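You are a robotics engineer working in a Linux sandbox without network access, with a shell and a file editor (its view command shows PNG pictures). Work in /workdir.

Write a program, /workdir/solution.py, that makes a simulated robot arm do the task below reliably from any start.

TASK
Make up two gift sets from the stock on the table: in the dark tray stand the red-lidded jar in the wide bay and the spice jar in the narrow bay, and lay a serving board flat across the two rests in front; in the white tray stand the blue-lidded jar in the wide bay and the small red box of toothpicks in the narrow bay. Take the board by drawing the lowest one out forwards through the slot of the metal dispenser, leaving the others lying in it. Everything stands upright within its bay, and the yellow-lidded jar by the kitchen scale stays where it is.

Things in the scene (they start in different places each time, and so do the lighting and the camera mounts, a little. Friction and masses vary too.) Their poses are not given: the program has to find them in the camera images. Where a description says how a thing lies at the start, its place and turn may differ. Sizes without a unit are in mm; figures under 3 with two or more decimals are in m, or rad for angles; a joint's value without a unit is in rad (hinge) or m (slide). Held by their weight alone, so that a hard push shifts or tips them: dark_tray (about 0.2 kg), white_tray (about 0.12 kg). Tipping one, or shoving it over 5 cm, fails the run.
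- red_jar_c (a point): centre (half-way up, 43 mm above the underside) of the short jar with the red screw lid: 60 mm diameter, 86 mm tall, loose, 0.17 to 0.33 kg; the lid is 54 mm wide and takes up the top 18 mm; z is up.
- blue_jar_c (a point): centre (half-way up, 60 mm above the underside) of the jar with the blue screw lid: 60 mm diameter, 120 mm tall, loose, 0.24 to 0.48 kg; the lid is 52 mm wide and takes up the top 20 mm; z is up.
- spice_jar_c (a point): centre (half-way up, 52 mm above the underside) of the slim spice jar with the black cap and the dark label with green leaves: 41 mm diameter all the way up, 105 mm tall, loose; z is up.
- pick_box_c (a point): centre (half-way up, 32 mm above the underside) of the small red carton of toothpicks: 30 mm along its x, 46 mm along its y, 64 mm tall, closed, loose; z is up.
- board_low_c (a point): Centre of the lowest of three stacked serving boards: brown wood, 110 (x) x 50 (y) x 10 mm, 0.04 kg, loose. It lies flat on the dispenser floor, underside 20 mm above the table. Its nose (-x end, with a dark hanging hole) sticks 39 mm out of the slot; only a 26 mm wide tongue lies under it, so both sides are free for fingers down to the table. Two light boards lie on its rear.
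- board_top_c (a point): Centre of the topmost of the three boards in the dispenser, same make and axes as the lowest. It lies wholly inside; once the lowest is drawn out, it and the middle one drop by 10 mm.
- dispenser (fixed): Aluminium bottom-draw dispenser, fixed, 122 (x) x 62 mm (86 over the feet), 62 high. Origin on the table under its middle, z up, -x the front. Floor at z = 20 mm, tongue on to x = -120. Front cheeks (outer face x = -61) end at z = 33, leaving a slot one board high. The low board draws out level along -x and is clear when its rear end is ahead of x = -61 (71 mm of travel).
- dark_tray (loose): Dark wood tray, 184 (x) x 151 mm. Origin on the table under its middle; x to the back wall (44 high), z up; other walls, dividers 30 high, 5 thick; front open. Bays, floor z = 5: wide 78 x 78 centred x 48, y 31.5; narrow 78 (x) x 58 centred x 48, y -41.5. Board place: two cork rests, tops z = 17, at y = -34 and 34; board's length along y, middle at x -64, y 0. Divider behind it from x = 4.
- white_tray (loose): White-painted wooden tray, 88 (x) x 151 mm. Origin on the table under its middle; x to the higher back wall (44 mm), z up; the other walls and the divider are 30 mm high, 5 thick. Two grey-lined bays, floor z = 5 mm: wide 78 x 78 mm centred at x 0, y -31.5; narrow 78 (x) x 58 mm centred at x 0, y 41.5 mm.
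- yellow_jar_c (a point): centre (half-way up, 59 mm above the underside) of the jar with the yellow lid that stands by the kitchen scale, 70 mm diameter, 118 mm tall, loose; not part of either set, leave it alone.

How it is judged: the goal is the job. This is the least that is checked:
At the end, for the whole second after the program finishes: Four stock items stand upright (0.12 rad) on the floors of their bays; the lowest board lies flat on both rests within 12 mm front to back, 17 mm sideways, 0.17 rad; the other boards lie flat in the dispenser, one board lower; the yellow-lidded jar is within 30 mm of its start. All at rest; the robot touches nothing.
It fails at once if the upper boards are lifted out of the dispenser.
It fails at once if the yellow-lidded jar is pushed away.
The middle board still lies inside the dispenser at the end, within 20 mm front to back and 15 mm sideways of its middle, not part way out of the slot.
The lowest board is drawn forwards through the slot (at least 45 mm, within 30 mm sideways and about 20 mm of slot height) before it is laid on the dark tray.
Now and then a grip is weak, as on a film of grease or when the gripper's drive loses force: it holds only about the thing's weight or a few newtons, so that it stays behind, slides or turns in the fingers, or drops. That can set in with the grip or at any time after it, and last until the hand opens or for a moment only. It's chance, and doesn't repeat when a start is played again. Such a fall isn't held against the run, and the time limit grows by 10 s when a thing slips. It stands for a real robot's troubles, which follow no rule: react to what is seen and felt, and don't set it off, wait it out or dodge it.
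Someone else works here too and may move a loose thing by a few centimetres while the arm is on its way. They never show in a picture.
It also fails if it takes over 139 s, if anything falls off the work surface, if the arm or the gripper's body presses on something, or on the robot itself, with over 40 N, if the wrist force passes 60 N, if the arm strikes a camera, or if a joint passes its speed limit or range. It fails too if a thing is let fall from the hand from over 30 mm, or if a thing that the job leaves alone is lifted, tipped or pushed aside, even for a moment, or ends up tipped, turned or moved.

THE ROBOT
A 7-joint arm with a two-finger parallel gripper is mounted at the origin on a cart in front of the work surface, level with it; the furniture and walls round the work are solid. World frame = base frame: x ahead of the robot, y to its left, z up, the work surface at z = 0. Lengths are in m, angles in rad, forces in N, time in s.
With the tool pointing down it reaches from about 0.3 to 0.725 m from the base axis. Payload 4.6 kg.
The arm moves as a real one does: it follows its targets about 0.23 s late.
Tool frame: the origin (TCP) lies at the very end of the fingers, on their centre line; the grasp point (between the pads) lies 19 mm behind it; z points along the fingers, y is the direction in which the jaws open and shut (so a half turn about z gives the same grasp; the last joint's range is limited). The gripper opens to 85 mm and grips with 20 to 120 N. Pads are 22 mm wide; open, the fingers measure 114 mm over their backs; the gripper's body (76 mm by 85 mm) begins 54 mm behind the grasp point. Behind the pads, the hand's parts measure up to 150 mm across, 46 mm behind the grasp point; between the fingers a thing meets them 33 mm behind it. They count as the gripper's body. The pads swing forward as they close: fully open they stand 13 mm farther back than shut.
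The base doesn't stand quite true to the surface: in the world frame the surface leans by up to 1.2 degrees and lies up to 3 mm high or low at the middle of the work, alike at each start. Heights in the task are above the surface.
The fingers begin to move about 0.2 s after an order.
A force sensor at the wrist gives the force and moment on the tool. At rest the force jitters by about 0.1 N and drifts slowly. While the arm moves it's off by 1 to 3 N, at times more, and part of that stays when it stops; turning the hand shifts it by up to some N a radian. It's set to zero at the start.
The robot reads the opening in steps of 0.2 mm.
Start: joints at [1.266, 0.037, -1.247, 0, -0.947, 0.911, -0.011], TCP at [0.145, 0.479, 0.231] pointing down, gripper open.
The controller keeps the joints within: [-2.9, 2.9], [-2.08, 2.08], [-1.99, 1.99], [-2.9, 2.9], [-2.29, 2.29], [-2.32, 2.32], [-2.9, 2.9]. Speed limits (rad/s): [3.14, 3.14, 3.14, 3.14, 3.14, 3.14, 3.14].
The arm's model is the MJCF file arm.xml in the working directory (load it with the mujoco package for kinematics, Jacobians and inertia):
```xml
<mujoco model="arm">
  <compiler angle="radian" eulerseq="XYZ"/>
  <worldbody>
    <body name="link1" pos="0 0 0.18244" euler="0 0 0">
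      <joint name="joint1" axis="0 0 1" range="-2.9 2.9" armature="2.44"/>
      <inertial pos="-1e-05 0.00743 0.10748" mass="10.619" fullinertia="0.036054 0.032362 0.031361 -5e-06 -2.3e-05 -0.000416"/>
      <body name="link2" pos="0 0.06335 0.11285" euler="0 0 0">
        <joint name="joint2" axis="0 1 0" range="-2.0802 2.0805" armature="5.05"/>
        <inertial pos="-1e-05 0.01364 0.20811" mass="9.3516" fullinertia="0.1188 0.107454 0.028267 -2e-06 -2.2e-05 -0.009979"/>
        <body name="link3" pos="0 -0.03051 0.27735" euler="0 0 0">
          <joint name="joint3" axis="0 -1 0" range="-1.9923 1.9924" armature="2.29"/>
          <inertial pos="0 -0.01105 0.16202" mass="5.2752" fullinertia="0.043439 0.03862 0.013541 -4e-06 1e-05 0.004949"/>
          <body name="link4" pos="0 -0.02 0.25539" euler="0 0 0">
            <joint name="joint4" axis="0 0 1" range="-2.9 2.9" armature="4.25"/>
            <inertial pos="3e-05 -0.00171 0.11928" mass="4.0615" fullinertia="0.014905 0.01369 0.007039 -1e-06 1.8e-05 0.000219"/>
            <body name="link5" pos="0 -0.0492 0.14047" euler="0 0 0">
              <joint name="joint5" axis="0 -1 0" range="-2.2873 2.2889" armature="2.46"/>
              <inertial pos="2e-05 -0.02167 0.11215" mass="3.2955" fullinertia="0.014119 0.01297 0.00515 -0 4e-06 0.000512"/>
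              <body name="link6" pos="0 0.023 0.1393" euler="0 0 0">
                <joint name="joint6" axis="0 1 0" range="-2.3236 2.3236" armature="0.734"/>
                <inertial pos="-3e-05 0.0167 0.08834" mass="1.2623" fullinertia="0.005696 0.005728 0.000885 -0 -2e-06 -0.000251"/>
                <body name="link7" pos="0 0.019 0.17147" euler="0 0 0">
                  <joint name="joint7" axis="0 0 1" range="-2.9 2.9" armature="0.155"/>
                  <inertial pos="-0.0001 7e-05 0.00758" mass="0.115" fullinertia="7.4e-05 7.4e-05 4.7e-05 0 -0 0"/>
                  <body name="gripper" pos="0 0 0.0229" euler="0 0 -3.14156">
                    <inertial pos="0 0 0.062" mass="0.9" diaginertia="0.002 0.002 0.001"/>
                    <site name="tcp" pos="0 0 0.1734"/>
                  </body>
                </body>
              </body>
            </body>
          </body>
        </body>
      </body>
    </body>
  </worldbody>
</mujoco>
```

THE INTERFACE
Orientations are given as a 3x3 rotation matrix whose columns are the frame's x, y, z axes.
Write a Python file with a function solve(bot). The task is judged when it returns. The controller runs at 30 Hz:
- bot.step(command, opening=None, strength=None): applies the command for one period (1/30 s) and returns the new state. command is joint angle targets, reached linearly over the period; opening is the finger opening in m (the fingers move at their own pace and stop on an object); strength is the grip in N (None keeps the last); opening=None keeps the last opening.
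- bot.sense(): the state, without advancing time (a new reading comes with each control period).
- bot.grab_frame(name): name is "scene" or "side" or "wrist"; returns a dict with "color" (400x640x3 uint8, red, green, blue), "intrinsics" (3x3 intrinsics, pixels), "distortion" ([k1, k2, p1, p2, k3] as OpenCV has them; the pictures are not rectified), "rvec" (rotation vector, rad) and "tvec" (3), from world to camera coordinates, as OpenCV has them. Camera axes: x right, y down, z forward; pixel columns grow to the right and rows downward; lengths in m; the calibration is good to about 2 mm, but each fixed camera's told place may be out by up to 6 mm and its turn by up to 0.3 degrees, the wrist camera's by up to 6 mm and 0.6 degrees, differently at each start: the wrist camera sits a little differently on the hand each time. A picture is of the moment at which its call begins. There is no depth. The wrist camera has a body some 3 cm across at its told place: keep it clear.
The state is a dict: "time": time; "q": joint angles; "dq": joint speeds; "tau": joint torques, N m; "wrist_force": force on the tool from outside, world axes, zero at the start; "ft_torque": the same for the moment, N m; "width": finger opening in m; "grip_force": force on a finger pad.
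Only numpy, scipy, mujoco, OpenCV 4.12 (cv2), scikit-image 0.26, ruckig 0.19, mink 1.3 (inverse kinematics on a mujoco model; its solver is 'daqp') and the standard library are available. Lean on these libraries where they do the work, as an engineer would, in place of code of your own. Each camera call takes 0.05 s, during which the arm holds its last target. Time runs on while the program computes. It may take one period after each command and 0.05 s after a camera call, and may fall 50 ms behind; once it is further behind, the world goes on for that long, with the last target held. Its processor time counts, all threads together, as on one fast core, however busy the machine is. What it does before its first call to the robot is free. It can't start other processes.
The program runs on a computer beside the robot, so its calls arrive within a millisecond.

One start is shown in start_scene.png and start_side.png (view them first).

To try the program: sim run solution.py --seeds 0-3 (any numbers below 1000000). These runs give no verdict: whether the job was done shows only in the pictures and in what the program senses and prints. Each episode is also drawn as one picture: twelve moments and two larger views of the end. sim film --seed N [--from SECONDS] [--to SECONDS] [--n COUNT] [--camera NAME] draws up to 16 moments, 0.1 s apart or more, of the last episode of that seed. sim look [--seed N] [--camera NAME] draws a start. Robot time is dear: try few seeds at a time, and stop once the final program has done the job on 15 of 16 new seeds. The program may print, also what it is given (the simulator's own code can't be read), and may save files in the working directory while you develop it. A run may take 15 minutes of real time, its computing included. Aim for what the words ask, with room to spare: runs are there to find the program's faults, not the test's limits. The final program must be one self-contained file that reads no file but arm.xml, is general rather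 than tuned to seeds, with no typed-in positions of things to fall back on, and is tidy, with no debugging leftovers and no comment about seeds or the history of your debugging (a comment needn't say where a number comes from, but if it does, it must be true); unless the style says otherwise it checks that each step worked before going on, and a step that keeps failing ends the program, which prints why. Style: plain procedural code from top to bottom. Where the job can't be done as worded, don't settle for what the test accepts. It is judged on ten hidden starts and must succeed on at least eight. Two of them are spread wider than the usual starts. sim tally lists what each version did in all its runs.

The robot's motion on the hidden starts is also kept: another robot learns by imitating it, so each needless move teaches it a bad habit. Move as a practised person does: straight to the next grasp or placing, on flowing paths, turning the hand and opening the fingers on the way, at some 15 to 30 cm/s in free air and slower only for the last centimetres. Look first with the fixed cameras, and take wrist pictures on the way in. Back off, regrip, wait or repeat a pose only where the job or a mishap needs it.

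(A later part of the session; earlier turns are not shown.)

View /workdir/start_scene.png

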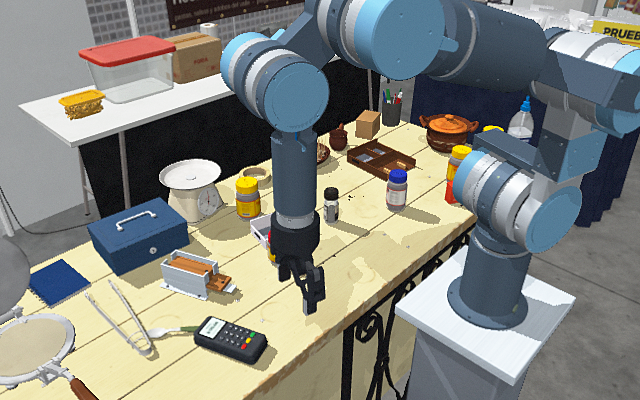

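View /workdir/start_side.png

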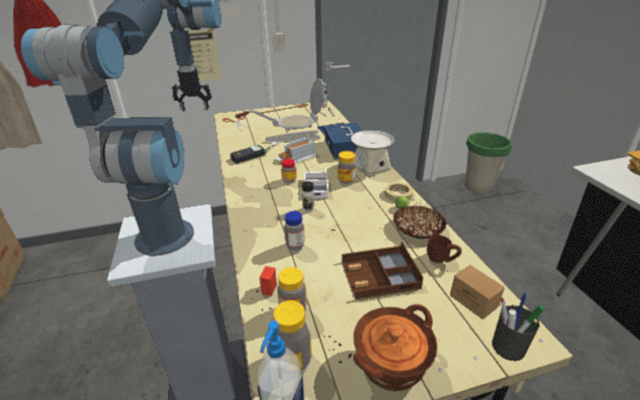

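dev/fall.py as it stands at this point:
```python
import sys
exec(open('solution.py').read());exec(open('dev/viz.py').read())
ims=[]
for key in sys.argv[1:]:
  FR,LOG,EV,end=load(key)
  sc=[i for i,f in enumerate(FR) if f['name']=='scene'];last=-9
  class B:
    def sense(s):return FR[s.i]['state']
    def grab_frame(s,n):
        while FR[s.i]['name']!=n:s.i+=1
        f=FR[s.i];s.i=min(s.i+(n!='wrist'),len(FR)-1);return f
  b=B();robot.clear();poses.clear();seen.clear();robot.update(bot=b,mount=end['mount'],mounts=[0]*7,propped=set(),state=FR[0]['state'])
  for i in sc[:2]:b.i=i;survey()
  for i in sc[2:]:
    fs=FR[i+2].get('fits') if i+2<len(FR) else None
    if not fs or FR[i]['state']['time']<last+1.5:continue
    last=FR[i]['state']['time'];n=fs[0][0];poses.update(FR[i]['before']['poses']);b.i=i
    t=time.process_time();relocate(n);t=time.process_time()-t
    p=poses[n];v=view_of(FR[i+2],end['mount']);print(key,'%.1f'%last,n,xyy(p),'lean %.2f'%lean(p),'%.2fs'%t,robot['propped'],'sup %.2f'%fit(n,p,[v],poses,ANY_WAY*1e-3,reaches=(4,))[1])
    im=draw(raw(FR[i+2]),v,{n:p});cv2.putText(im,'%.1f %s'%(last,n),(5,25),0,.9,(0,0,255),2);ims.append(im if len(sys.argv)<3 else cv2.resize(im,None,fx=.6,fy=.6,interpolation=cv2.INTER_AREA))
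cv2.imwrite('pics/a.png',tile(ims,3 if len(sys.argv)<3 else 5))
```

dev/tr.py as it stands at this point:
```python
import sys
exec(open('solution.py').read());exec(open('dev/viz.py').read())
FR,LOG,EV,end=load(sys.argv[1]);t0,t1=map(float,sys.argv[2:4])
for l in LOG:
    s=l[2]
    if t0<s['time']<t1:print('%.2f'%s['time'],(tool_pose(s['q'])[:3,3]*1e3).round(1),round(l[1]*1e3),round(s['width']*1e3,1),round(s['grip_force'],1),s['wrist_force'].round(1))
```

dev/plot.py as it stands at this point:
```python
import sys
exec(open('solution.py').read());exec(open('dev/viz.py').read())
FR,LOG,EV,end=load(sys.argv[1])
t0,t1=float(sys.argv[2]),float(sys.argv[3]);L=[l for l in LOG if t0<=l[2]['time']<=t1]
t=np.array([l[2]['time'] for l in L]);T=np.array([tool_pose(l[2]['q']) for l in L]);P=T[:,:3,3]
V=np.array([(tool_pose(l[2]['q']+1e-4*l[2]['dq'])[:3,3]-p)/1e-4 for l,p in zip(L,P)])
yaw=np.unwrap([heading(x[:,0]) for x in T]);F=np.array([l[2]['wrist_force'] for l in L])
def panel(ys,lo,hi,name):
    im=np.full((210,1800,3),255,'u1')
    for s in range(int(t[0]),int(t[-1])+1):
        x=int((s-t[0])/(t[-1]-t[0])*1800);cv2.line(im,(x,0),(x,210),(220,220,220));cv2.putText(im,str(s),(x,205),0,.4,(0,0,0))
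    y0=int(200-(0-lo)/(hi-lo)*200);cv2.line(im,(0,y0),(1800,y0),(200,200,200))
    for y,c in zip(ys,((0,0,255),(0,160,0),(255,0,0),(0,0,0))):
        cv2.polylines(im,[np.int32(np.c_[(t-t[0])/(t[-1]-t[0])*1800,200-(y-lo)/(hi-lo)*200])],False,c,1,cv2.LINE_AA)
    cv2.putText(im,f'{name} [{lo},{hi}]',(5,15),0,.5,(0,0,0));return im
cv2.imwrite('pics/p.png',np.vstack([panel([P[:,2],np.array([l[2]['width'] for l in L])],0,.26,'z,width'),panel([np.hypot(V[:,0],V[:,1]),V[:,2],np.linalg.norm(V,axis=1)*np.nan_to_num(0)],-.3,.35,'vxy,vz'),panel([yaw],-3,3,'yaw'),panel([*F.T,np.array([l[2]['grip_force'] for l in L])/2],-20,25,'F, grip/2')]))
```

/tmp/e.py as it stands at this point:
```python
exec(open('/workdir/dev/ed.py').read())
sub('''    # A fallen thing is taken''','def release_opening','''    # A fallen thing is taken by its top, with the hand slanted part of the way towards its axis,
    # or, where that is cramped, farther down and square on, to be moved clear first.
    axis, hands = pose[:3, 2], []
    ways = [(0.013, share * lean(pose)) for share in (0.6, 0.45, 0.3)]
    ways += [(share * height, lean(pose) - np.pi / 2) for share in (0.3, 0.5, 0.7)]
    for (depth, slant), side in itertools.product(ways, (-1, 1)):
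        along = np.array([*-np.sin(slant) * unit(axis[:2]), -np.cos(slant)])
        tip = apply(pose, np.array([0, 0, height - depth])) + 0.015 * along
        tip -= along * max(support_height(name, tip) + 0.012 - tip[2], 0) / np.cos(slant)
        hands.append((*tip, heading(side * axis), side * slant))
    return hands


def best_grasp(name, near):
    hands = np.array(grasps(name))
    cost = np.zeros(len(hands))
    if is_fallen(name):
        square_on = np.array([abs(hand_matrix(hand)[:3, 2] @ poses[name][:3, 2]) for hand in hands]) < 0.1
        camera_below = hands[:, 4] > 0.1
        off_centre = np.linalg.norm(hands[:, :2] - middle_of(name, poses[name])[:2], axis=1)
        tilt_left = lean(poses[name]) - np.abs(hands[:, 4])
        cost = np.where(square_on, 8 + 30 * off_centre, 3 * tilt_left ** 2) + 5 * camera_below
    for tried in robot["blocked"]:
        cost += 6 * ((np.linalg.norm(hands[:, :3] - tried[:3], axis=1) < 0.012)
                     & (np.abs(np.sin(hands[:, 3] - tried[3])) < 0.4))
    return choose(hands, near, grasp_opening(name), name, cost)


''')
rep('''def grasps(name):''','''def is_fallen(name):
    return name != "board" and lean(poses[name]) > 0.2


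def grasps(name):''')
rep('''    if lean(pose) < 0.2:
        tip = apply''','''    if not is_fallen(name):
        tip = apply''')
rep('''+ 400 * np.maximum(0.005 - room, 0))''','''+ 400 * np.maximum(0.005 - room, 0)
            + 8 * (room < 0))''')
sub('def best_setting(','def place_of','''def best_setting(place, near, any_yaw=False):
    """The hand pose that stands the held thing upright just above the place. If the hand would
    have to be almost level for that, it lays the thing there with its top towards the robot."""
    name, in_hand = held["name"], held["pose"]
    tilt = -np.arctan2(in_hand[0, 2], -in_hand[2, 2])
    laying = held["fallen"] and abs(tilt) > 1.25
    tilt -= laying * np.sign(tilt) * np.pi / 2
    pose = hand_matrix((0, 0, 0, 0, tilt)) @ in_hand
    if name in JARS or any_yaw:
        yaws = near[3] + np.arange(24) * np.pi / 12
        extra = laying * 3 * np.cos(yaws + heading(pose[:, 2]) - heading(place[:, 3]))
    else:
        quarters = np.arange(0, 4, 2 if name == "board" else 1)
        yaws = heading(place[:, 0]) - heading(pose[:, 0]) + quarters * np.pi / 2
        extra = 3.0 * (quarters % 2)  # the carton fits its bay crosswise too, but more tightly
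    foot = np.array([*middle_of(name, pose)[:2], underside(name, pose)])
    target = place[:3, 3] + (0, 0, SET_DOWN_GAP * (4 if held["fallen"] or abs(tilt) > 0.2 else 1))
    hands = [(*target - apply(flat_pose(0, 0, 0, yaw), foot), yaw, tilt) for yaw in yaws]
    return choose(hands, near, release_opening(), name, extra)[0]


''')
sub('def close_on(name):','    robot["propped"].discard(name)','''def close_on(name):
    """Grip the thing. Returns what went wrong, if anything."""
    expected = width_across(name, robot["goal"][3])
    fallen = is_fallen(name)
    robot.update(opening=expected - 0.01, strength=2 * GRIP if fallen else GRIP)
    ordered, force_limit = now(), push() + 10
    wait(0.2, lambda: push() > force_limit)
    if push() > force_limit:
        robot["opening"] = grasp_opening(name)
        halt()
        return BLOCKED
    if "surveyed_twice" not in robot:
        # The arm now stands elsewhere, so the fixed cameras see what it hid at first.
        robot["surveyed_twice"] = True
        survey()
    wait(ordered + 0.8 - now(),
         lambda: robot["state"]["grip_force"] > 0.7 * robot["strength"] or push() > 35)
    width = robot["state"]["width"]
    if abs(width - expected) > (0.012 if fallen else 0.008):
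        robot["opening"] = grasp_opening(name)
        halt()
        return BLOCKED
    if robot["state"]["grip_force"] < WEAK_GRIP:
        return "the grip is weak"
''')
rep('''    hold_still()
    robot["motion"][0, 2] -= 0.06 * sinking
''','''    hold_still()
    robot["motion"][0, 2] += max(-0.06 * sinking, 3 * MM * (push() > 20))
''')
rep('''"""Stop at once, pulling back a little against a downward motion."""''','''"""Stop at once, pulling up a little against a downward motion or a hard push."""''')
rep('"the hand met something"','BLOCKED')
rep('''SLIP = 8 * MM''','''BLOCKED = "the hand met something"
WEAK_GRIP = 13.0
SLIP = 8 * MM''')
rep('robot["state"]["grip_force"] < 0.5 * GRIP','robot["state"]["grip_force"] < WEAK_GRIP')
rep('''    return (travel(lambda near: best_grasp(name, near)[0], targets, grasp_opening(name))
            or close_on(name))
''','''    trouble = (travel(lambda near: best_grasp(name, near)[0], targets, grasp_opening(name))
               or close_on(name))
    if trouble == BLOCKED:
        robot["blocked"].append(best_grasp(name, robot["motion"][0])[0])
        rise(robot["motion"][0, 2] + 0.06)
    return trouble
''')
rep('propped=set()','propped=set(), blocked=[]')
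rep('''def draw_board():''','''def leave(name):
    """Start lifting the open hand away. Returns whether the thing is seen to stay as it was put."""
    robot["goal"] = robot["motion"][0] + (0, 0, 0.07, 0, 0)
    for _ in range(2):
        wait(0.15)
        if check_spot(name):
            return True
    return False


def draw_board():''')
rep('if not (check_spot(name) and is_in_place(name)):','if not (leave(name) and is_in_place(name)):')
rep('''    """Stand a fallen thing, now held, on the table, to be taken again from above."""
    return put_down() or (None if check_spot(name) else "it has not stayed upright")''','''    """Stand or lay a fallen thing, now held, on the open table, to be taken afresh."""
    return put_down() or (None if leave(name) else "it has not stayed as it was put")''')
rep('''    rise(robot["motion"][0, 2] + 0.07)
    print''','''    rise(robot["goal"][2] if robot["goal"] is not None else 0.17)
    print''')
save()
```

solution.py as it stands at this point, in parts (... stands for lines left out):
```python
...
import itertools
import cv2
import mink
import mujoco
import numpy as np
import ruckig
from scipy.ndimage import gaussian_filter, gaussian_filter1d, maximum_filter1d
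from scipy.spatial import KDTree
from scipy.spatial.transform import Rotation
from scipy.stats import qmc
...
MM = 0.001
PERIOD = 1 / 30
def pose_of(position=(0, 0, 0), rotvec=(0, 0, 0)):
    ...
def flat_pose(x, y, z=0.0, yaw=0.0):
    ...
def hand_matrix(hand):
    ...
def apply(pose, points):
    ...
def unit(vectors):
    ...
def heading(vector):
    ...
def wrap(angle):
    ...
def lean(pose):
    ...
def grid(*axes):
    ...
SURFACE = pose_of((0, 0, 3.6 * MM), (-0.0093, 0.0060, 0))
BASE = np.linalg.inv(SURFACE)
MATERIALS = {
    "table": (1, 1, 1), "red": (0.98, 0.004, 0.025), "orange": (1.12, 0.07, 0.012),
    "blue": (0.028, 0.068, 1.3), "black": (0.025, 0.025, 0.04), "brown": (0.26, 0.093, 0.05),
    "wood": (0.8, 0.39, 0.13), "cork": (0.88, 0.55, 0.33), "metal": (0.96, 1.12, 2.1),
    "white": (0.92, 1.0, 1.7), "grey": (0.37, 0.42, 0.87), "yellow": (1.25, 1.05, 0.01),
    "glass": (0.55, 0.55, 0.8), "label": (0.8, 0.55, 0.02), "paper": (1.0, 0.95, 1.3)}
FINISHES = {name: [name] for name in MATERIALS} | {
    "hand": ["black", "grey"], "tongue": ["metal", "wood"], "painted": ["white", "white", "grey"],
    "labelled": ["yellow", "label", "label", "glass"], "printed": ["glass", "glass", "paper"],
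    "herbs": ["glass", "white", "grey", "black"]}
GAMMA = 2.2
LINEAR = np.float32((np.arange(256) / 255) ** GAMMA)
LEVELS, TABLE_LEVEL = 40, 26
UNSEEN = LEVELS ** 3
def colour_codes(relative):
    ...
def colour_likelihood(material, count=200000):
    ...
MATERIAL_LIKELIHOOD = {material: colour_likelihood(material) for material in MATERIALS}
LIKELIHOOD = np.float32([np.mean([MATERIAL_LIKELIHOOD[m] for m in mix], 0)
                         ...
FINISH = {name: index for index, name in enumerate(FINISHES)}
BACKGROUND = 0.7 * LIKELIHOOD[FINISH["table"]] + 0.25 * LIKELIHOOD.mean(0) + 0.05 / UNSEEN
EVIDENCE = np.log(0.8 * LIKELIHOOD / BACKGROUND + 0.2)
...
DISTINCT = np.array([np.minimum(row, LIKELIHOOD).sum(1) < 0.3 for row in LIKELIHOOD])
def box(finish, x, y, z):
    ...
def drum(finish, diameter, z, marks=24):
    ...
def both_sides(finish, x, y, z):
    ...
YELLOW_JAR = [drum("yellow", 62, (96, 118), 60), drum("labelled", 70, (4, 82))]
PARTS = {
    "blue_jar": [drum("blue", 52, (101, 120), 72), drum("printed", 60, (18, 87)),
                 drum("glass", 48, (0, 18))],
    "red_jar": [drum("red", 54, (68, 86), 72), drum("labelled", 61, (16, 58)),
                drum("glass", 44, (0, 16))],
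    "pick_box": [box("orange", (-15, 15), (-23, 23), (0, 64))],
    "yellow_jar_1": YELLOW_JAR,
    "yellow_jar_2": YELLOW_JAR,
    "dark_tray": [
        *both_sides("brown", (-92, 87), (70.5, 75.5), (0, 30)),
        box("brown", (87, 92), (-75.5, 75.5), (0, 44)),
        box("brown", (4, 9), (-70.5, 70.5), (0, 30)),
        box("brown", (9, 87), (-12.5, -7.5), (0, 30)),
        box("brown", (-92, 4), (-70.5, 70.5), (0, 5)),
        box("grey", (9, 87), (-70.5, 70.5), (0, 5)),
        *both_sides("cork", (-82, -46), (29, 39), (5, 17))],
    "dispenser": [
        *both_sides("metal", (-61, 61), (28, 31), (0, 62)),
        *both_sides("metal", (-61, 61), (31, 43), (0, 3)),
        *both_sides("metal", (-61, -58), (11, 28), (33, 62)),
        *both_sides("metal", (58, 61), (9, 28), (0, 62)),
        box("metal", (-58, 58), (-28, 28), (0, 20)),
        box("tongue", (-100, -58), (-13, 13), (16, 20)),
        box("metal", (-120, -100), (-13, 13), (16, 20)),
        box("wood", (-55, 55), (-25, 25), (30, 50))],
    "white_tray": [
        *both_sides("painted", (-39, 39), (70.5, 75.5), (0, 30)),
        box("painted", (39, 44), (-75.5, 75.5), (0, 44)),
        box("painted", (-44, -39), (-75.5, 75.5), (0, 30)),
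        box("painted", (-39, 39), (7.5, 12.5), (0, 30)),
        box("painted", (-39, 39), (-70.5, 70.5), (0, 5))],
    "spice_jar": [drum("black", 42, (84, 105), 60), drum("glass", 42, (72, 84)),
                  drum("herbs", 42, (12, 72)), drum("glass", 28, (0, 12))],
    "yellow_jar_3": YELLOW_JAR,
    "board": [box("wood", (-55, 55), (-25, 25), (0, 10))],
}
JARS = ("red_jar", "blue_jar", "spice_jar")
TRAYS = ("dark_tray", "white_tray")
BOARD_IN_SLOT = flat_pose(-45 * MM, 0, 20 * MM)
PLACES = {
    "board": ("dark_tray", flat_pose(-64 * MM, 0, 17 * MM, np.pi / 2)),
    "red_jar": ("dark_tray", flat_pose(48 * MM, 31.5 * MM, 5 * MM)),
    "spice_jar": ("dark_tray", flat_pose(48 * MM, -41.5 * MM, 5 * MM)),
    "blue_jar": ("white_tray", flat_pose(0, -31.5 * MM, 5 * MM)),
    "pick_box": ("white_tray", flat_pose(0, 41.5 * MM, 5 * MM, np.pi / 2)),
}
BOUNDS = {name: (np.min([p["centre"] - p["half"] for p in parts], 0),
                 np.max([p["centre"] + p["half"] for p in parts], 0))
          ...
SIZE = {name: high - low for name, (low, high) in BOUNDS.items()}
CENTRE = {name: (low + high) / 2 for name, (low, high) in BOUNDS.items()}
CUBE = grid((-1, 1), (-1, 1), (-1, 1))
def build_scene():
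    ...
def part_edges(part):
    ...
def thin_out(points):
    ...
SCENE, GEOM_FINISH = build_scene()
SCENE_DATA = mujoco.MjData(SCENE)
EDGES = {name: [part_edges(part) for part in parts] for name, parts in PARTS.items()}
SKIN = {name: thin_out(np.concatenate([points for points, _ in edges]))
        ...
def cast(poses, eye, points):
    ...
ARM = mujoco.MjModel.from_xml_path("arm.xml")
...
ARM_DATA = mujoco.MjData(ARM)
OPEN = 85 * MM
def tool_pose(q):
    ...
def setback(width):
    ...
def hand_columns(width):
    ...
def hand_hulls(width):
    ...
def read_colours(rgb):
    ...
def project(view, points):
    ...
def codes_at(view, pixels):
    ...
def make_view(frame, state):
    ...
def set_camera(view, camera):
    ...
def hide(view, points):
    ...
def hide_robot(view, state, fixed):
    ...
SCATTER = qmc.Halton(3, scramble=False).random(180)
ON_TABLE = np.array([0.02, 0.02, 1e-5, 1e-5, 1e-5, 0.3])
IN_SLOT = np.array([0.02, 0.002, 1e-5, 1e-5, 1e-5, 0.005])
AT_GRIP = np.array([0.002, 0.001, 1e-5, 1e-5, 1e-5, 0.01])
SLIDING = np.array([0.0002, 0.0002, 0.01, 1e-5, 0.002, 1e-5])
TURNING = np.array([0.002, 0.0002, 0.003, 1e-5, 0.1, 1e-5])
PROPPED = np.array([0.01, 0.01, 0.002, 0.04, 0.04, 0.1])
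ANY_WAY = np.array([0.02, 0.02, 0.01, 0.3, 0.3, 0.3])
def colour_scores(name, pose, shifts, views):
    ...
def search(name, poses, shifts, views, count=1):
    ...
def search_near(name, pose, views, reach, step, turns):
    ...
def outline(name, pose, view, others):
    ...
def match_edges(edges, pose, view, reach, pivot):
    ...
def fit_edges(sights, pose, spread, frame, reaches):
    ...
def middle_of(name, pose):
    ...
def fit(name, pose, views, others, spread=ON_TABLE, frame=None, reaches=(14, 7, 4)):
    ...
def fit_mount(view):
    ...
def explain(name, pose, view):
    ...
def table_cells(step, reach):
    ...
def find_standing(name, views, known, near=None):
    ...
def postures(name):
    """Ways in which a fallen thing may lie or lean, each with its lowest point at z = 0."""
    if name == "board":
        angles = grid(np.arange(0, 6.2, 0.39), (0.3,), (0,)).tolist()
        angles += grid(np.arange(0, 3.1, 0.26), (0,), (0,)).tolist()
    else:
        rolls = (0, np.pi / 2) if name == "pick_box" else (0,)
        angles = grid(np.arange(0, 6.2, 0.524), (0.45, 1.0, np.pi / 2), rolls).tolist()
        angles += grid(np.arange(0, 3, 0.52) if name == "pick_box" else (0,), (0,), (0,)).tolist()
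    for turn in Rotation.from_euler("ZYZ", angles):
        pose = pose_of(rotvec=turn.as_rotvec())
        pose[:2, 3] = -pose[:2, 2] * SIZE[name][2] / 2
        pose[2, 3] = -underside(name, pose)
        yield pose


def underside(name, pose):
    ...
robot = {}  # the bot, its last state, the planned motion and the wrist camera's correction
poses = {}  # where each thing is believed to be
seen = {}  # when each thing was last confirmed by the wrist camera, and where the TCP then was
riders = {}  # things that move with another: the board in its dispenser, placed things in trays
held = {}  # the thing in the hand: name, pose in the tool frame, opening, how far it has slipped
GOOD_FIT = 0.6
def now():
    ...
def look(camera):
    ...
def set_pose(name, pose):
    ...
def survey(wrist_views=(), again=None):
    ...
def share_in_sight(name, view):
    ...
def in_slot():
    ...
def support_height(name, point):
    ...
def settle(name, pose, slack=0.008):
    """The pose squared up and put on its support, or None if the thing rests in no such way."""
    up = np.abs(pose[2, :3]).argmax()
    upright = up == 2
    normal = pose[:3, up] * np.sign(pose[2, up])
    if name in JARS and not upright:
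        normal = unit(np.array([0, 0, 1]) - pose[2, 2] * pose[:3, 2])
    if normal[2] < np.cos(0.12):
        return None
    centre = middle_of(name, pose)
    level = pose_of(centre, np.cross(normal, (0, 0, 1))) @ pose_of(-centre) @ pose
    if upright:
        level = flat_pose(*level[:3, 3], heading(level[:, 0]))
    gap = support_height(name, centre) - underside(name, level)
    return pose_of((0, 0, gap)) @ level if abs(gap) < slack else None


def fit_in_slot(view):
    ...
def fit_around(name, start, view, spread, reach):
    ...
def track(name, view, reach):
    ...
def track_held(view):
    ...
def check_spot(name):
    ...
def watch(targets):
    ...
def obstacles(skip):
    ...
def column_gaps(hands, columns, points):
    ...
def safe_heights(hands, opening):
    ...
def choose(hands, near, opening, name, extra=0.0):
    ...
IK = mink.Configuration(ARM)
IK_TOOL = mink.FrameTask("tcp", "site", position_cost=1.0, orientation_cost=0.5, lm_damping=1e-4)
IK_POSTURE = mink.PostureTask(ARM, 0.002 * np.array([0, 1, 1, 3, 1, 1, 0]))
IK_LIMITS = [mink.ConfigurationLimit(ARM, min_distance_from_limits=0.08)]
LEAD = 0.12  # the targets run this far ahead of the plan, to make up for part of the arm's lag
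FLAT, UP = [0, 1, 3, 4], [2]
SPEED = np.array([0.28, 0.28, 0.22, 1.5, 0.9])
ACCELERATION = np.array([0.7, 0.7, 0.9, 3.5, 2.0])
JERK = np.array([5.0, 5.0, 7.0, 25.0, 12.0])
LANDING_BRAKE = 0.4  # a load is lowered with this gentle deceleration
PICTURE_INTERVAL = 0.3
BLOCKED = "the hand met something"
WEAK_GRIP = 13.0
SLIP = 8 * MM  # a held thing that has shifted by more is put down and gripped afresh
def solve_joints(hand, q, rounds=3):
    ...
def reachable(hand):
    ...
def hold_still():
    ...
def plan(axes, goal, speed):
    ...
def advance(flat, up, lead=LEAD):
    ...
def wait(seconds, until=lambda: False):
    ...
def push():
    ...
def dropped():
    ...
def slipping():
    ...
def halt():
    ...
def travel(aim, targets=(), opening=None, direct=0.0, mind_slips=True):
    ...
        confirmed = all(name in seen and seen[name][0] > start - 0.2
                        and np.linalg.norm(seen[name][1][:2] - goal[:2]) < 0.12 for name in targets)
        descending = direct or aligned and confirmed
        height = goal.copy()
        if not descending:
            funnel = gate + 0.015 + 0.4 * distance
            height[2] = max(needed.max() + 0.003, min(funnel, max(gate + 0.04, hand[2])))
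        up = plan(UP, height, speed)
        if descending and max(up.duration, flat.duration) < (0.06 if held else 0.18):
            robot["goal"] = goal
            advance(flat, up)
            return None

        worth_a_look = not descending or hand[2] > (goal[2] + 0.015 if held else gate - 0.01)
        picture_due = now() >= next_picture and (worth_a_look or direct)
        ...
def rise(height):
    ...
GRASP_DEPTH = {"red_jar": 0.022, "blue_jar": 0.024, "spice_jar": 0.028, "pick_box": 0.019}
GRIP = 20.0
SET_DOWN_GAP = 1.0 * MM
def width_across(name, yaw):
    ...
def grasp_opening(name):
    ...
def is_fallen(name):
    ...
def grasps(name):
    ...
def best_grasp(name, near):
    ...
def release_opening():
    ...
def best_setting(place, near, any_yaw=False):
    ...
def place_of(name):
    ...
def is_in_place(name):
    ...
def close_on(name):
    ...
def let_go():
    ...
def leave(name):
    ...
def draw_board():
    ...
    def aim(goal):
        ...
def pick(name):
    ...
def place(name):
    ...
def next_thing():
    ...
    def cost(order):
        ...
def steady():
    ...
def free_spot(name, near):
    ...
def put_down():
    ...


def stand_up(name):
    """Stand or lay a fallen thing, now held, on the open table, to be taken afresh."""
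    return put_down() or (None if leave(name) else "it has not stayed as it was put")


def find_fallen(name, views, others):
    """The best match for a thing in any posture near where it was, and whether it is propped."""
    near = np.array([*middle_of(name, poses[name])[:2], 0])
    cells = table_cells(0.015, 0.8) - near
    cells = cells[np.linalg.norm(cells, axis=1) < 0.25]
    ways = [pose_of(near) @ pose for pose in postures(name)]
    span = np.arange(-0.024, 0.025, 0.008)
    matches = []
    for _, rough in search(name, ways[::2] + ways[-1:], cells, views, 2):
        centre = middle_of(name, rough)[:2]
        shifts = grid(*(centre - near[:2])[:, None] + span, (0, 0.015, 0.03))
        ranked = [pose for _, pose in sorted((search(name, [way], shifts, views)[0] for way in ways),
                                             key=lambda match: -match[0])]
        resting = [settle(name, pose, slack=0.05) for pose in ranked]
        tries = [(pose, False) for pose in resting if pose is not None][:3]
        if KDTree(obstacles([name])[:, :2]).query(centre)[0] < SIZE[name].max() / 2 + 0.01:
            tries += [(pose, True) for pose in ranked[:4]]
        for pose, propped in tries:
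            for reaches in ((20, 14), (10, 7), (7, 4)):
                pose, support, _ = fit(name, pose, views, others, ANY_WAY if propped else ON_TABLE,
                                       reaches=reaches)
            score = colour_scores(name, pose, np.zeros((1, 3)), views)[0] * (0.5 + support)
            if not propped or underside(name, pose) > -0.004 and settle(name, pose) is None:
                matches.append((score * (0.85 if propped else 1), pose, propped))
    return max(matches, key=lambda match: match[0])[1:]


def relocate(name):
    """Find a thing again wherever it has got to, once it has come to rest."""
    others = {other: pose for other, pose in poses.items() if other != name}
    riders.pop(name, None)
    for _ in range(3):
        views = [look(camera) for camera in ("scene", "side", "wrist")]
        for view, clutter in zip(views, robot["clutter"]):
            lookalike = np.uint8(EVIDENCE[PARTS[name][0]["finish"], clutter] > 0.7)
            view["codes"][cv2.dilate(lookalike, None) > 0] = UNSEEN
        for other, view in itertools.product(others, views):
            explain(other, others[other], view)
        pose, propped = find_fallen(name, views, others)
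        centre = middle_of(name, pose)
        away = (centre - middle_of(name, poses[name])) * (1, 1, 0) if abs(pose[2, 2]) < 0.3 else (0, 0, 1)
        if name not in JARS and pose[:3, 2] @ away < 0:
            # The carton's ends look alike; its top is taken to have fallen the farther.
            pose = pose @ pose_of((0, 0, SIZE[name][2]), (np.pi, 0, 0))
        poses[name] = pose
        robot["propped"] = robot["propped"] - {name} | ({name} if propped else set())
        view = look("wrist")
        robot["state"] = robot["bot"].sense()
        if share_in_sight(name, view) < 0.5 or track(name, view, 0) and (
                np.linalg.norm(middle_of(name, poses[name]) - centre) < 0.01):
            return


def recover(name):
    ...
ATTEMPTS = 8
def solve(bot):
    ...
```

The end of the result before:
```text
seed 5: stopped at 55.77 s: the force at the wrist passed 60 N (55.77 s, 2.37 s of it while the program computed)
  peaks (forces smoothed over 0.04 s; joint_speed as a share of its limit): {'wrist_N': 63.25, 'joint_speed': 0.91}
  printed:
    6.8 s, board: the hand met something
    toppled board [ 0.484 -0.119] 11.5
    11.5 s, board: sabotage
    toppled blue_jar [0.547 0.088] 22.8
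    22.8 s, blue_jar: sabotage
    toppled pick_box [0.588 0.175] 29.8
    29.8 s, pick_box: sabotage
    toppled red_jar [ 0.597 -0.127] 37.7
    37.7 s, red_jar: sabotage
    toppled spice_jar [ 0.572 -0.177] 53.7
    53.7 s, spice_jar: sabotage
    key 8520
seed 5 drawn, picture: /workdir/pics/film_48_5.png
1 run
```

```bash
cd /workdir && cp data/run_8520.pkl data/run_sabD.pkl; python dev/fall.py sabD; python dev/tr.py sabD 55.2 56; python dev/tr.py sabD 6.3 7; python dev/plot.py sabD 0 56; sim film --seed 5 --from 38 --to 55.7 --n 16 --camera side
```

View /workdir/pics/a.png

View /workdir/pics/film_48_5.png

```text
sabD 7.5 blue_jar [562.4 123.6  30.3 -68.4] lean 1.15 1.20s {'blue_jar'} sup 0.00
sabD 22.9 blue_jar [565.4 129.4  43.4 -99.9] lean 1.29 0.63s {'blue_jar'} sup 0.67
sabD 30.1 pick_box [595.7 185.2  57.1 130.7] lean 1.63 0.79s {'blue_jar', 'pick_box'} sup 0.97
sabD 37.7 red_jar [ 639.5 -136.    28.6  152.9] lean 1.11 0.62s {'red_jar', 'blue_jar', 'pick_box'} sup 0.73
sabD 53.7 spice_jar [ 606.1  -91.6   19.4 -103.5] lean 1.35 0.65s {'red_jar', 'pick_box', 'spice_jar', 'blue_jar'} sup 0.56
55.23 [ 575.  -167.    93.1] 70 70.0 0.0 [-0.2 -0.  -0.7]
55.27 [ 575.2 -166.2   91.2] 70 70.0 0.0 [-0.5 -1.8 -0.2]
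55.35 [ 575.9 -165.9   86.5] 70 70.0 0.0 [-1.3 -2.1  0.3]
55.38 [ 576.2 -166.1   84.9] 70 70.0 0.0 [-0.5 -2.   0.1]
55.42 [ 576.6 -166.5   83.4] 70 70.0 0.0 [-0.5 -2.1 -0.4]
55.45 [ 577.  -167.    81.7] 70 70.0 0.0 [-0.5 -2.2  0.4]
55.48 [ 577.4 -167.5   79.8] 70 70.0 0.0 [ 0.2 -1.9  0.1]
55.52 [ 577.8 -168.    77.2] 70 70.0 0.0 [-0.4 -2.8  1.3]
55.55 [ 578.1 -168.5   74.1] 70 70.0 0.0 [-0.6 -3.1  1. ]
55.58 [ 578.4 -168.8   70.2] 70 70.0 0.0 [-0.3 -3.4  1.3]
55.62 [ 578.6 -169.1   65.8] 70 70.0 0.0 [-0.8 -3.2  0.9]
55.65 [ 578.5 -169.1   61.1] 70 70.0 2.4 [-3.7 -3.4  6.4]
55.68 [ 578.1 -168.5   56.6] 70 70.0 2.9 [-4.5 -1.3  8.1]
55.72 [ 578.3 -168.4   52.4] 70 70.1 19.7 [-11.   -7.2  40.6]
55.75 [ 578.9 -168.4   50.3] 70 70.1 38.5 [-22.5 -11.3  74. ]
6.31 [ 443.5 -117.2  170.4] 40 49.5 21.0 [-0.2 -0.3 -0.6]
6.34 [ 443.9 -124.6  169.2] 40 49.5 21.0 [ 1.3 -0.9  0.1]
6.42 [ 444.5 -140.3  163. ] 40 49.5 21.0 [ 0.9 -0.6 -1. ]
6.46 [ 445.2 -145.4  159.7] 40 49.5 21.0 [ 1.3 -1.   0.3]
6.49 [ 445.8 -149.6  155.3] 40 49.5 21.0 [ 1.2 -1.3  0.3]
6.53 [ 446.3 -153.   149.6] 40 49.5 21.0 [ 1.3 -1.4 -0.5]
6.56 [ 446.8 -155.5  143.2] 40 49.5 21.0 [ 0.9 -2.  -0.2]
6.59 [ 447.2 -157.2  136.3] 40 49.5 21.0 [ 0.6 -0.   0.1]
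6.62 [ 447.6 -158.4  129. ] 40 49.5 21.0 [ 1.7  0.3 -0.2]
6.66 [ 447.8 -159.2  121.7] 40 49.5 21.0 [ 2.4 -0.2  0.6]
6.69 [ 447.9 -159.6  114.4] 40 49.5 21.0 [0.3 0.6 0.4]
6.78 [ 448.4 -160.2   95.8] 40 49.5 21.7 [-0.1 -0.4 -1.3]
6.81 [ 448.3 -160.2   88.6] 40 49.5 30.0 [ 4.   7.  16.3]
6.84 [ 448.3 -160.3   81.9] 40 49.5 21.7 [ 1.3 -0.5 -1.9]
6.88 [ 448.  -160.2   76.4] 40 49.5 21.7 [ 1.   0.8 -5.2]
6.91 [ 447.6 -160.1   75.1] 40 49.5 21.7 [ 0.2  0.1 -3.1]
6.94 [ 447.7 -160.1   76.8] 40 49.5 21.7 [ 0.6  0.5 -2.6]
6.97 [ 447.8 -160.2   80.2] 40 49.5 21.7 [ 0.5  0.2 -1.8]
picture: /workdir/pics/part_3_5.png
```

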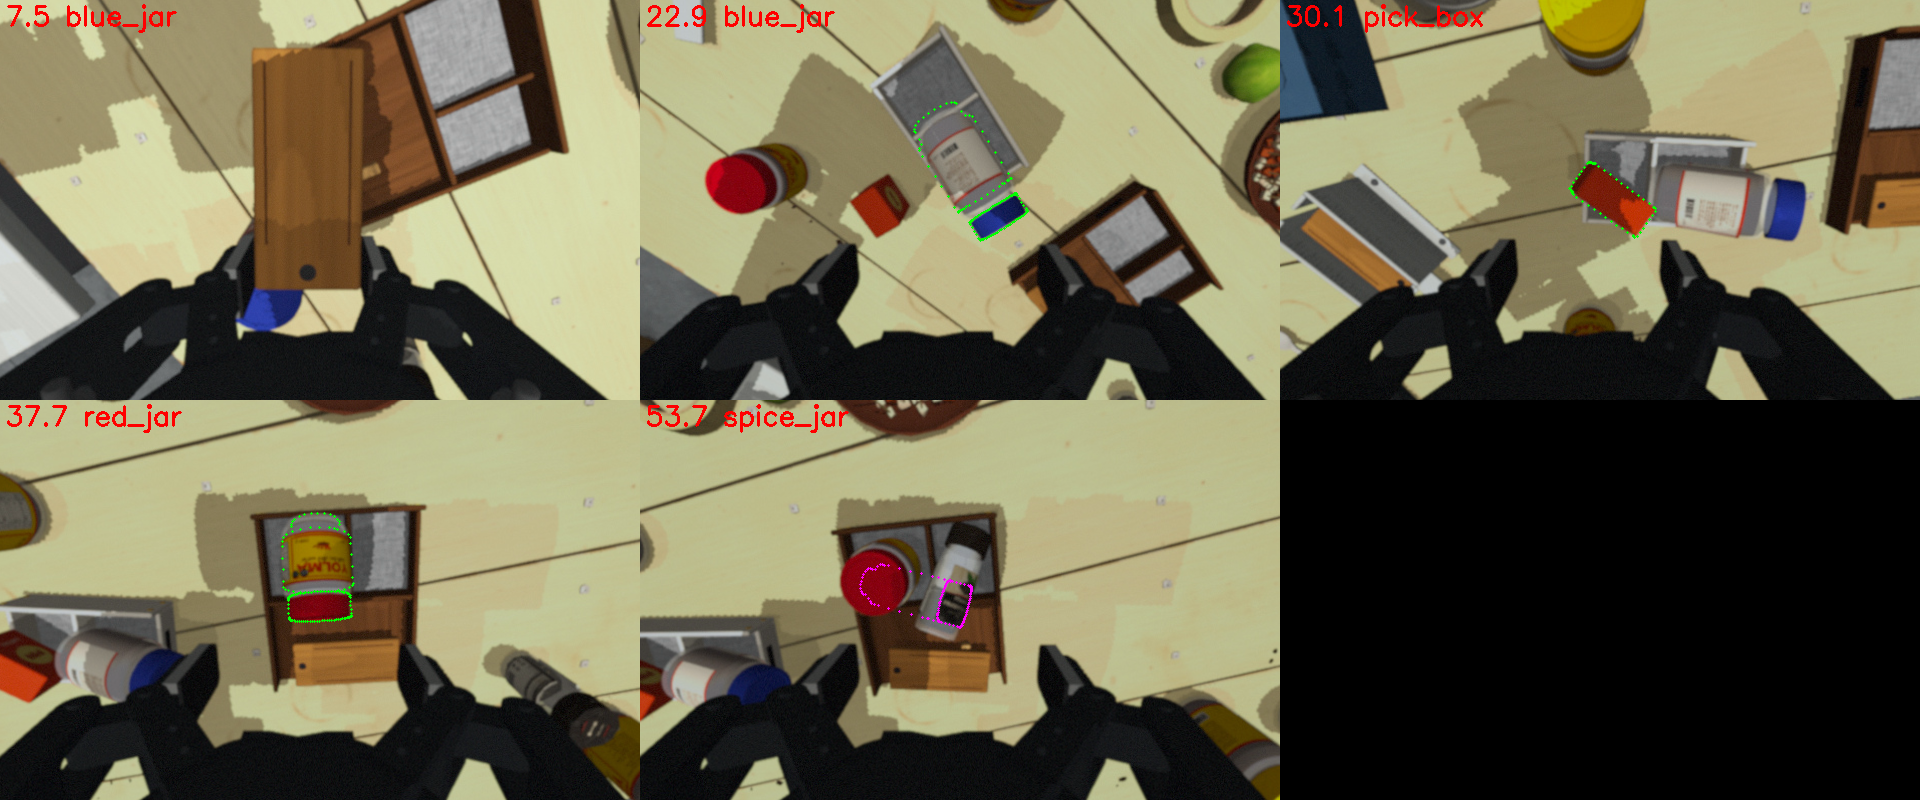

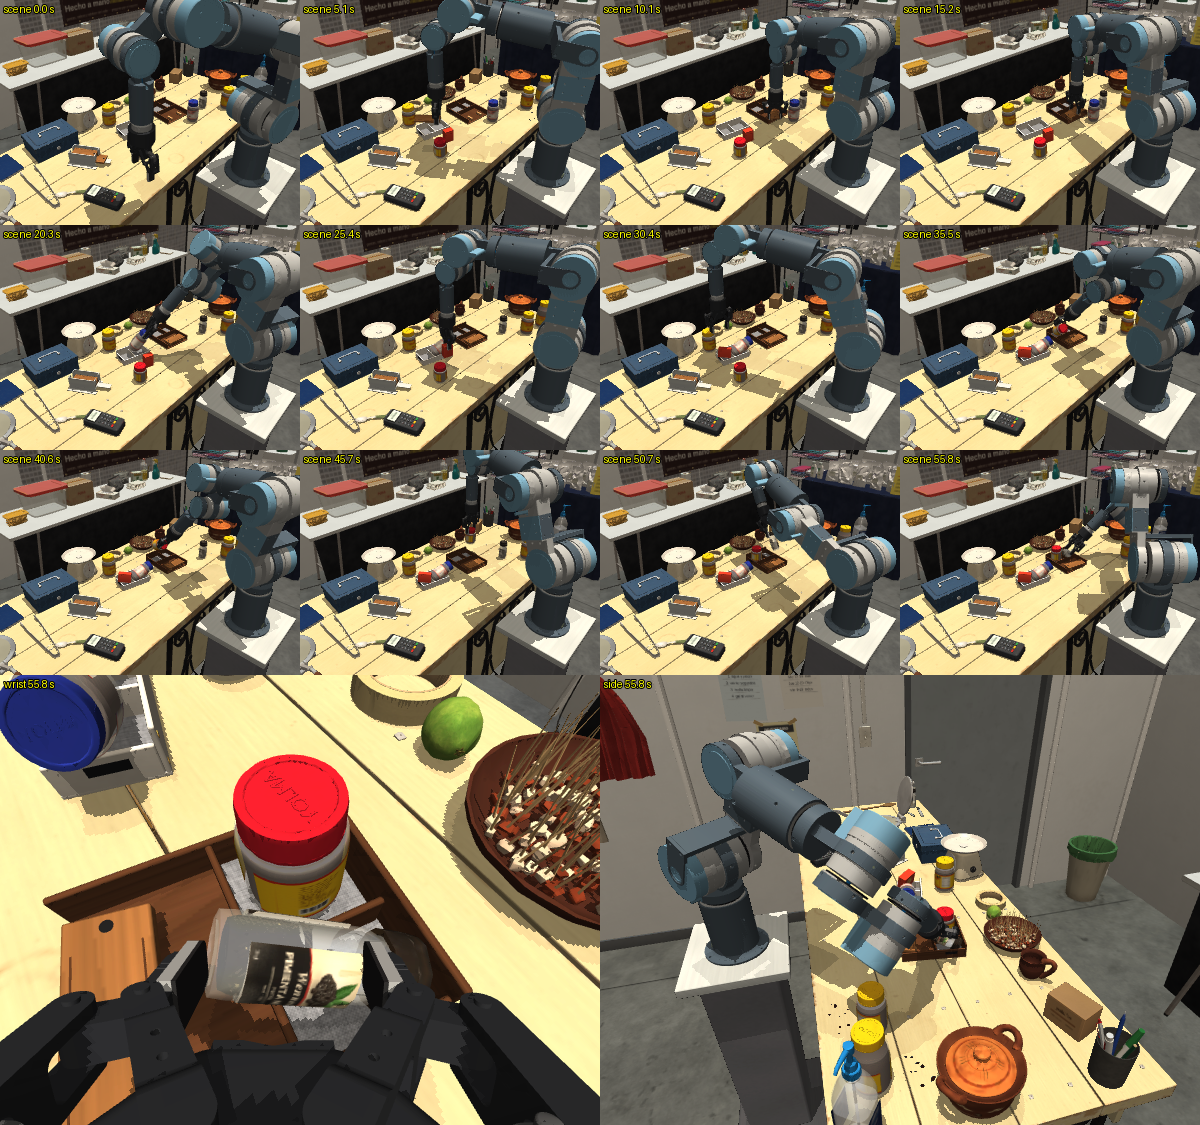

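```bash
cd /workdir && cat > /tmp/e.py <<'E'
exec(open('/workdir/dev/ed.py').read())
sub('def find_fallen(','''        centre = middle_of(name, pose)
        away''','''def gain(name, pose, views, others):
    """How much better the pictures are explained with the thing at this pose than without it."""
    low, high = BOUNDS[name]
    points = apply(pose, low + SCATTER * (high - low))
    total = 0.0
    for view in views:
        codes = codes_at(view, project(view, points))
        present, absent = (GEOM_FINISH[cast(scene, view["eye"], points)[0]]
                           for scene in ({**others, name: pose}, others))
        total += np.mean(EVIDENCE[present, codes] - EVIDENCE[absent, codes])
    return total


def find_fallen(name, views, others):
    """The best match for a thing in any posture near where it was, and whether it is propped."""
    leftovers = [dict(view, codes=view["codes"].copy()) for view in views]
    for other, view in itertools.product(others, leftovers):
        explain(other, others[other], view)
    near = np.array([*middle_of(name, poses[name])[:2], 0])
    cells = table_cells(0.015, 0.8) - near
    cells = cells[np.linalg.norm(cells, axis=1) < 0.25]
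    ways = [pose_of(near) @ pose for pose in postures(name)]
    span = np.arange(-0.027, 0.028, 0.009)
    matches = []
    for _, rough in search(name, ways[::3] + ways[-1:], cells, leftovers, 2):
        centre = middle_of(name, rough)[:2]
        cramped = KDTree(obstacles([name])[:, :2]).query(centre)[0] < SIZE[name].max() / 2 + 0.01
        shifts = grid(*(centre - near[:2])[:, None] + span, (0, 0.015, 0.03) if cramped else (0,))
        ranked = sorted((search(name, [way], shifts, leftovers)[0][1] for way in ways),
                        key=lambda pose: -gain(name, pose, views, others))
        resting = [settle(name, pose, slack=0.05) for pose in ranked]
        tries = [(pose, False) for pose in resting if pose is not None][:3]
        tries += [(pose, True) for pose in ranked[:4 * cramped]]
        for pose, propped in tries:
            for reaches in ((20, 14), (10, 7), (7, 4)):
                pose, support, _ = fit(name, pose, views, others, ANY_WAY if propped else ON_TABLE,
                                       reaches=reaches)
            score = gain(name, pose, views, others) * (0.5 + support)
            if not propped or underside(name, pose) > -0.004 and settle(name, pose) is None:
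                matches.append((score * (0.85 if propped else 1), pose, propped))
    return max(matches, key=lambda match: match[0])[1:]


def relocate(name):
    """Find a thing again wherever it has got to, once it has come to rest."""
    others = {other: pose for other, pose in poses.items() if other != name}
    riders.pop(name, None)
    for _ in range(3):
        views = [look(camera) for camera in ("scene", "side", "wrist")]
        for view, clutter in zip(views, robot["clutter"]):
            lookalike = np.uint8(EVIDENCE[PARTS[name][0]["finish"], clutter] > 0.7)
            view["codes"][cv2.dilate(lookalike, None) > 0] = UNSEEN
        pose, propped = find_fallen(name, views, others)
''')
rep('(0.45, 1.0, np.pi / 2)','(0.6, 1.1, np.pi / 2, 1.9)')
rep('''        up = plan(UP, height, speed)
''','''        if any(map(is_fallen, targets)) and descending and hand[2] < gate + 0.01:
            speed[2] = 0.05  # its pose is less sure, so the fingers feel their way down
        up = plan(UP, height, speed)
''')
save()
E
python /tmp/e.py; python dev/fall.py sabA sabB sabC sabD
```

View /workdir/pics/a.png

```text
sabA 9.3 board [ 368.8 -230.4    0.    97. ] lean 0.00 0.31s set() sup 0.95
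sabA 21.1 red_jar [530.8 184.1  30.5   5.6] lean 1.57 0.51s set() sup 0.78
sabA 28.5 blue_jar [374.1 135.9  30.  -11.3] lean 1.57 0.73s set() sup 0.72
sabA 36.9 spice_jar [ 537.6 -155.8   21.   154.8] lean 1.57 0.63s set() sup 0.64
sabA 40.1 pick_box [ 474.4 -262.7    0.   101.7] lean 0.00 0.90s set() sup 0.93
sabA 47.5 pick_box [548.8 173.1  15.  -27.7] lean 1.57 0.85s set() sup 0.97
sabA 51.4 pick_box [580.6 228.5  15.   -5.4] lean 1.57 0.85s set() sup 0.93
sabA 53.5 pick_box [580.5 228.5  15.    8.5] lean 1.57 0.86s set() sup 0.91
sabA 65.8 blue_jar [378.  146.4  30.  148.2] lean 1.57 0.67s set() sup 0.76
sabA 70.5 red_jar [738.9 239.5 101.1 120.1] lean 2.61 1.57s {'red_jar'} sup 0.06
sabB 8.3 board [450.  -30.8   0.  156.1] lean 0.00 0.37s set() sup 0.93
sabB 19.3 red_jar [502.9 231.   30.5 151. ] lean 1.57 0.49s set() sup 0.70
sabB 27.0 blue_jar [ 410.4   43.5   30.  -119. ] lean 1.57 0.47s set() sup 0.81
sabB 35.0 spice_jar [ 365.1 -330.6   21.   -79.1] lean 1.57 0.54s set() sup 0.67
sabB 42.5 pick_box [ 392.   123.3   15.  -144.7] lean 1.57 0.69s set() sup 1.00
sabC 8.1 board [400.7 111.1   0.   94.3] lean 0.00 0.31s set() sup 0.85
sabC 19.4 red_jar [497.2 188.7  30.5 145.5] lean 1.57 0.48s set() sup 0.73
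sabC 30.7 blue_jar [ 439.2 -163.5   30.    86.8] lean 1.57 0.58s set() sup 0.84
sabC 38.6 pick_box [408.  208.7  15.   64.7] lean 1.57 0.87s set() sup 0.98
sabC 46.5 spice_jar [ 448.2 -245.2   21.  -151.1] lean 1.57 0.64s set() sup 0.69
sabD 7.5 blue_jar [ 562.9  125.7   33.2 -142. ] lean 1.19 2.19s {'blue_jar'} sup 0.00
sabD 22.9 blue_jar [562.7 122.6  28.1 -81.5] lean 1.14 0.77s {'blue_jar'} sup 0.73
sabD 30.1 pick_box [596.2 185.   57.  -48.9] lean 1.64 1.06s {'pick_box', 'blue_jar'} sup 0.95
sabD 37.7 red_jar [ 639.7 -133.8   28.1 -167.8] lean 1.12 0.77s {'pick_box', 'blue_jar', 'red_jar'} sup 0.74
sabD 53.7 spice_jar [ 545.7 -149.3   57.5  162.9] lean 1.86 0.81s {'pick_box', 'blue_jar', 'spice_jar', 'red_jar'} sup 0.66
```

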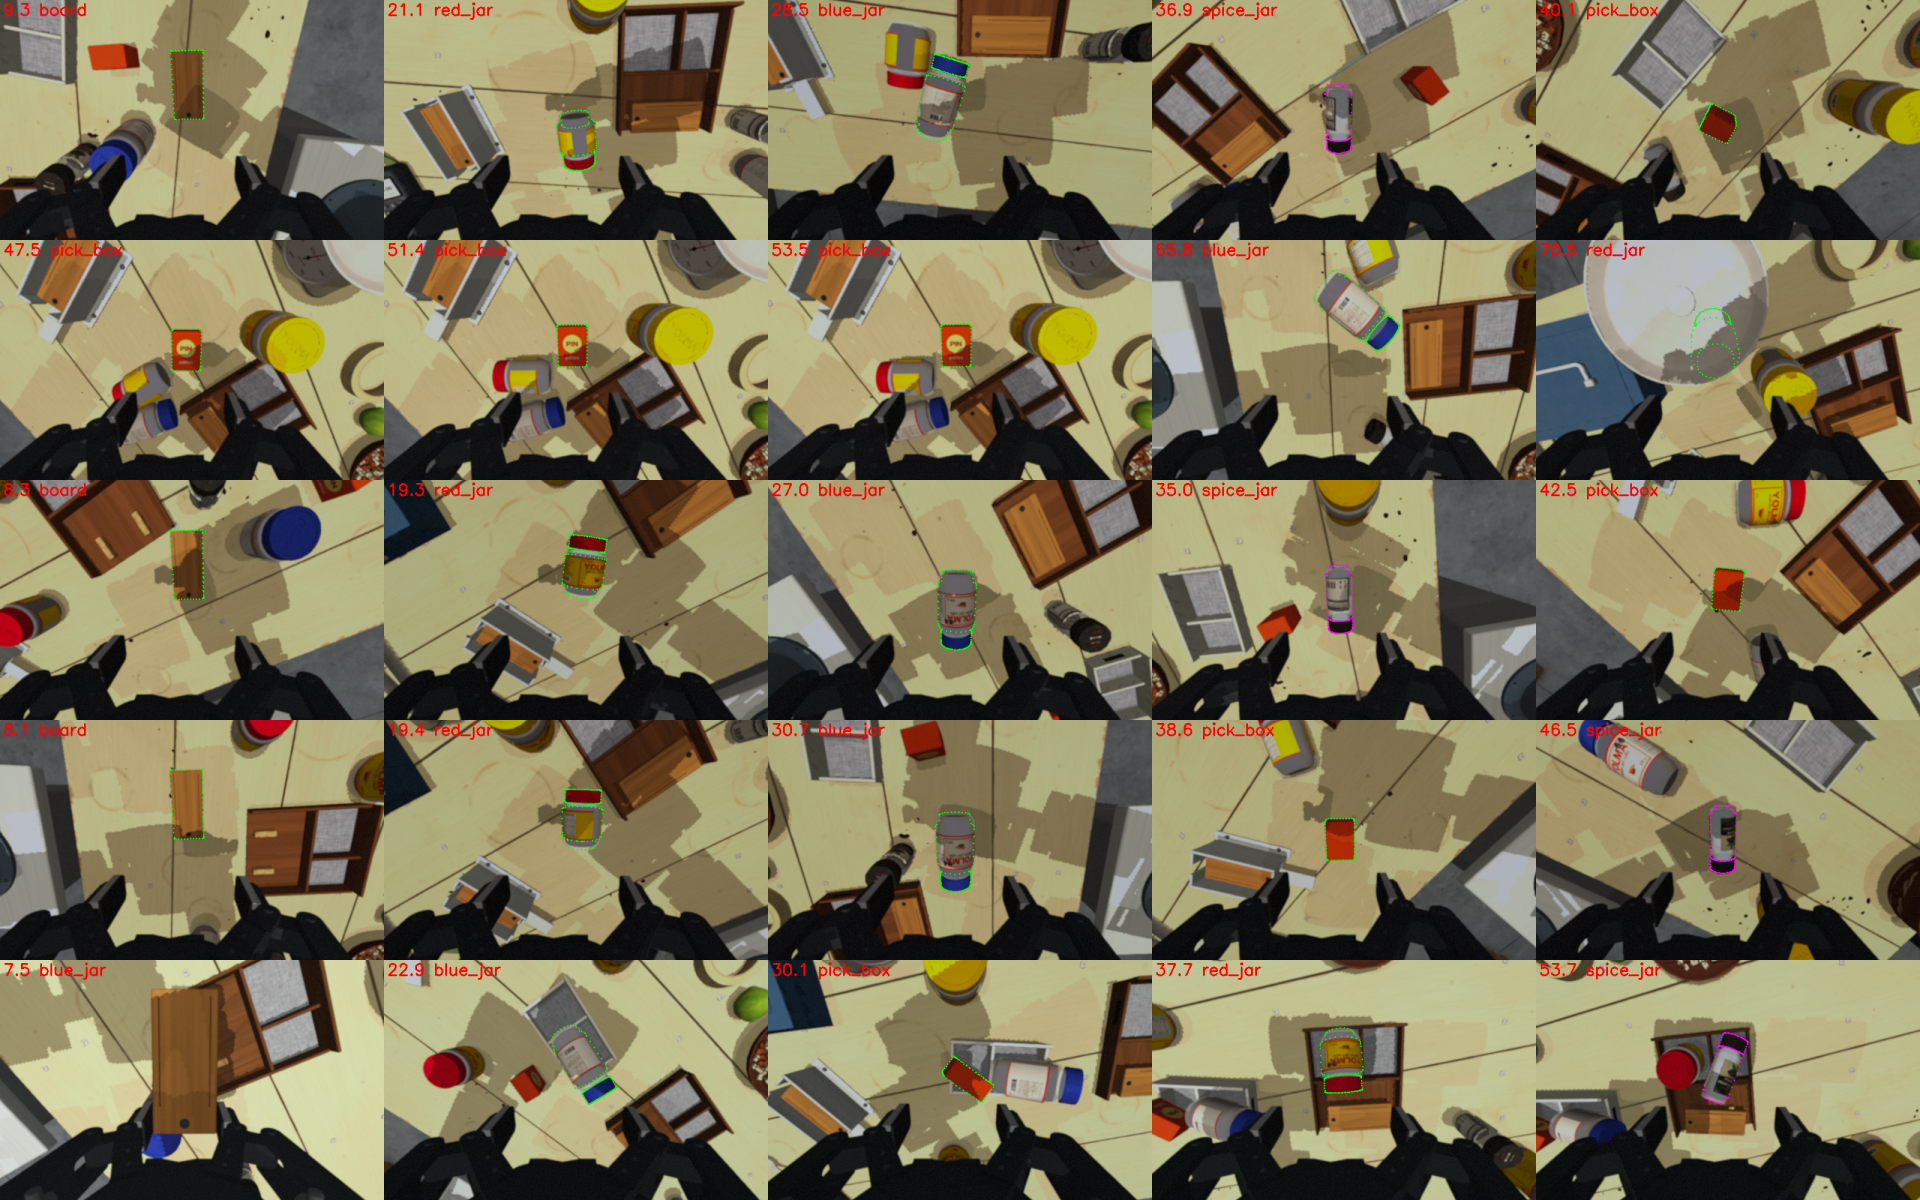

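```bash
cd /workdir && sim run dev/sab.py --seeds 5; cp data/run_8520.pkl data/run_sabE.pkl; sim run dev/rec.py --seeds 10-13
```

```text
seed 5: stopped at 6.61 s: the force at the wrist passed 60 N (6.61 s, 0.61 s of it while the program computed)
  peaks (forces smoothed over 0.04 s; joint_speed as a share of its limit): {'wrist_N': 72.65, 'joint_speed': 0.22}
  printed:
    key 8520
seed 5 drawn, picture: /workdir/pics/film_49_5.png
1 run
seed 10: ran (26.44 s, 0.59 s of it while the program computed)
  peaks (forces smoothed over 0.04 s; joint_speed as a share of its limit): {'wrist_N': 17.21, 'joint_speed': 0.37}
  printed:
    Both gift sets are made up after 25.1 s.
    key 2181
seed 11: ran (27.36 s, 0.68 s of it while the program computed)
  peaks (forces smoothed over 0.04 s; joint_speed as a share of its limit): {'wrist_N': 18.71, 'joint_speed': 0.46}
  printed:
    Both gift sets are made up after 26.0 s.
    key 5482
seed 12: ran (28.87 s, 0.68 s of it while the program computed)
  peaks (forces smoothed over 0.04 s; joint_speed as a share of its limit): {'wrist_N': 16.85, 'joint_speed': 0.39}
  printed:
    Both gift sets are made up after 27.5 s.
    key 0191
seed 13: ran (28.84 s, 0.69 s of it while the program computed)
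  peaks (forces smoothed over 0.04 s; joint_speed as a share of its limit): {'wrist_N': 16.91, 'joint_speed': 0.5}; upsets: ['red_jar was moved 32 mm at 1.7 s']
  printed:
    Both gift sets are made up after 27.5 s.
    key 5886
seed 10 drawn, picture: /workdir/pics/film_53_10.png
seed 11 drawn, picture: /workdir/pics/film_53_11.png
seed 12 drawn, picture: /workdir/pics/film_53_12.png
seed 13 drawn, picture: /workdir/pics/film_53_13.png
4 run
```

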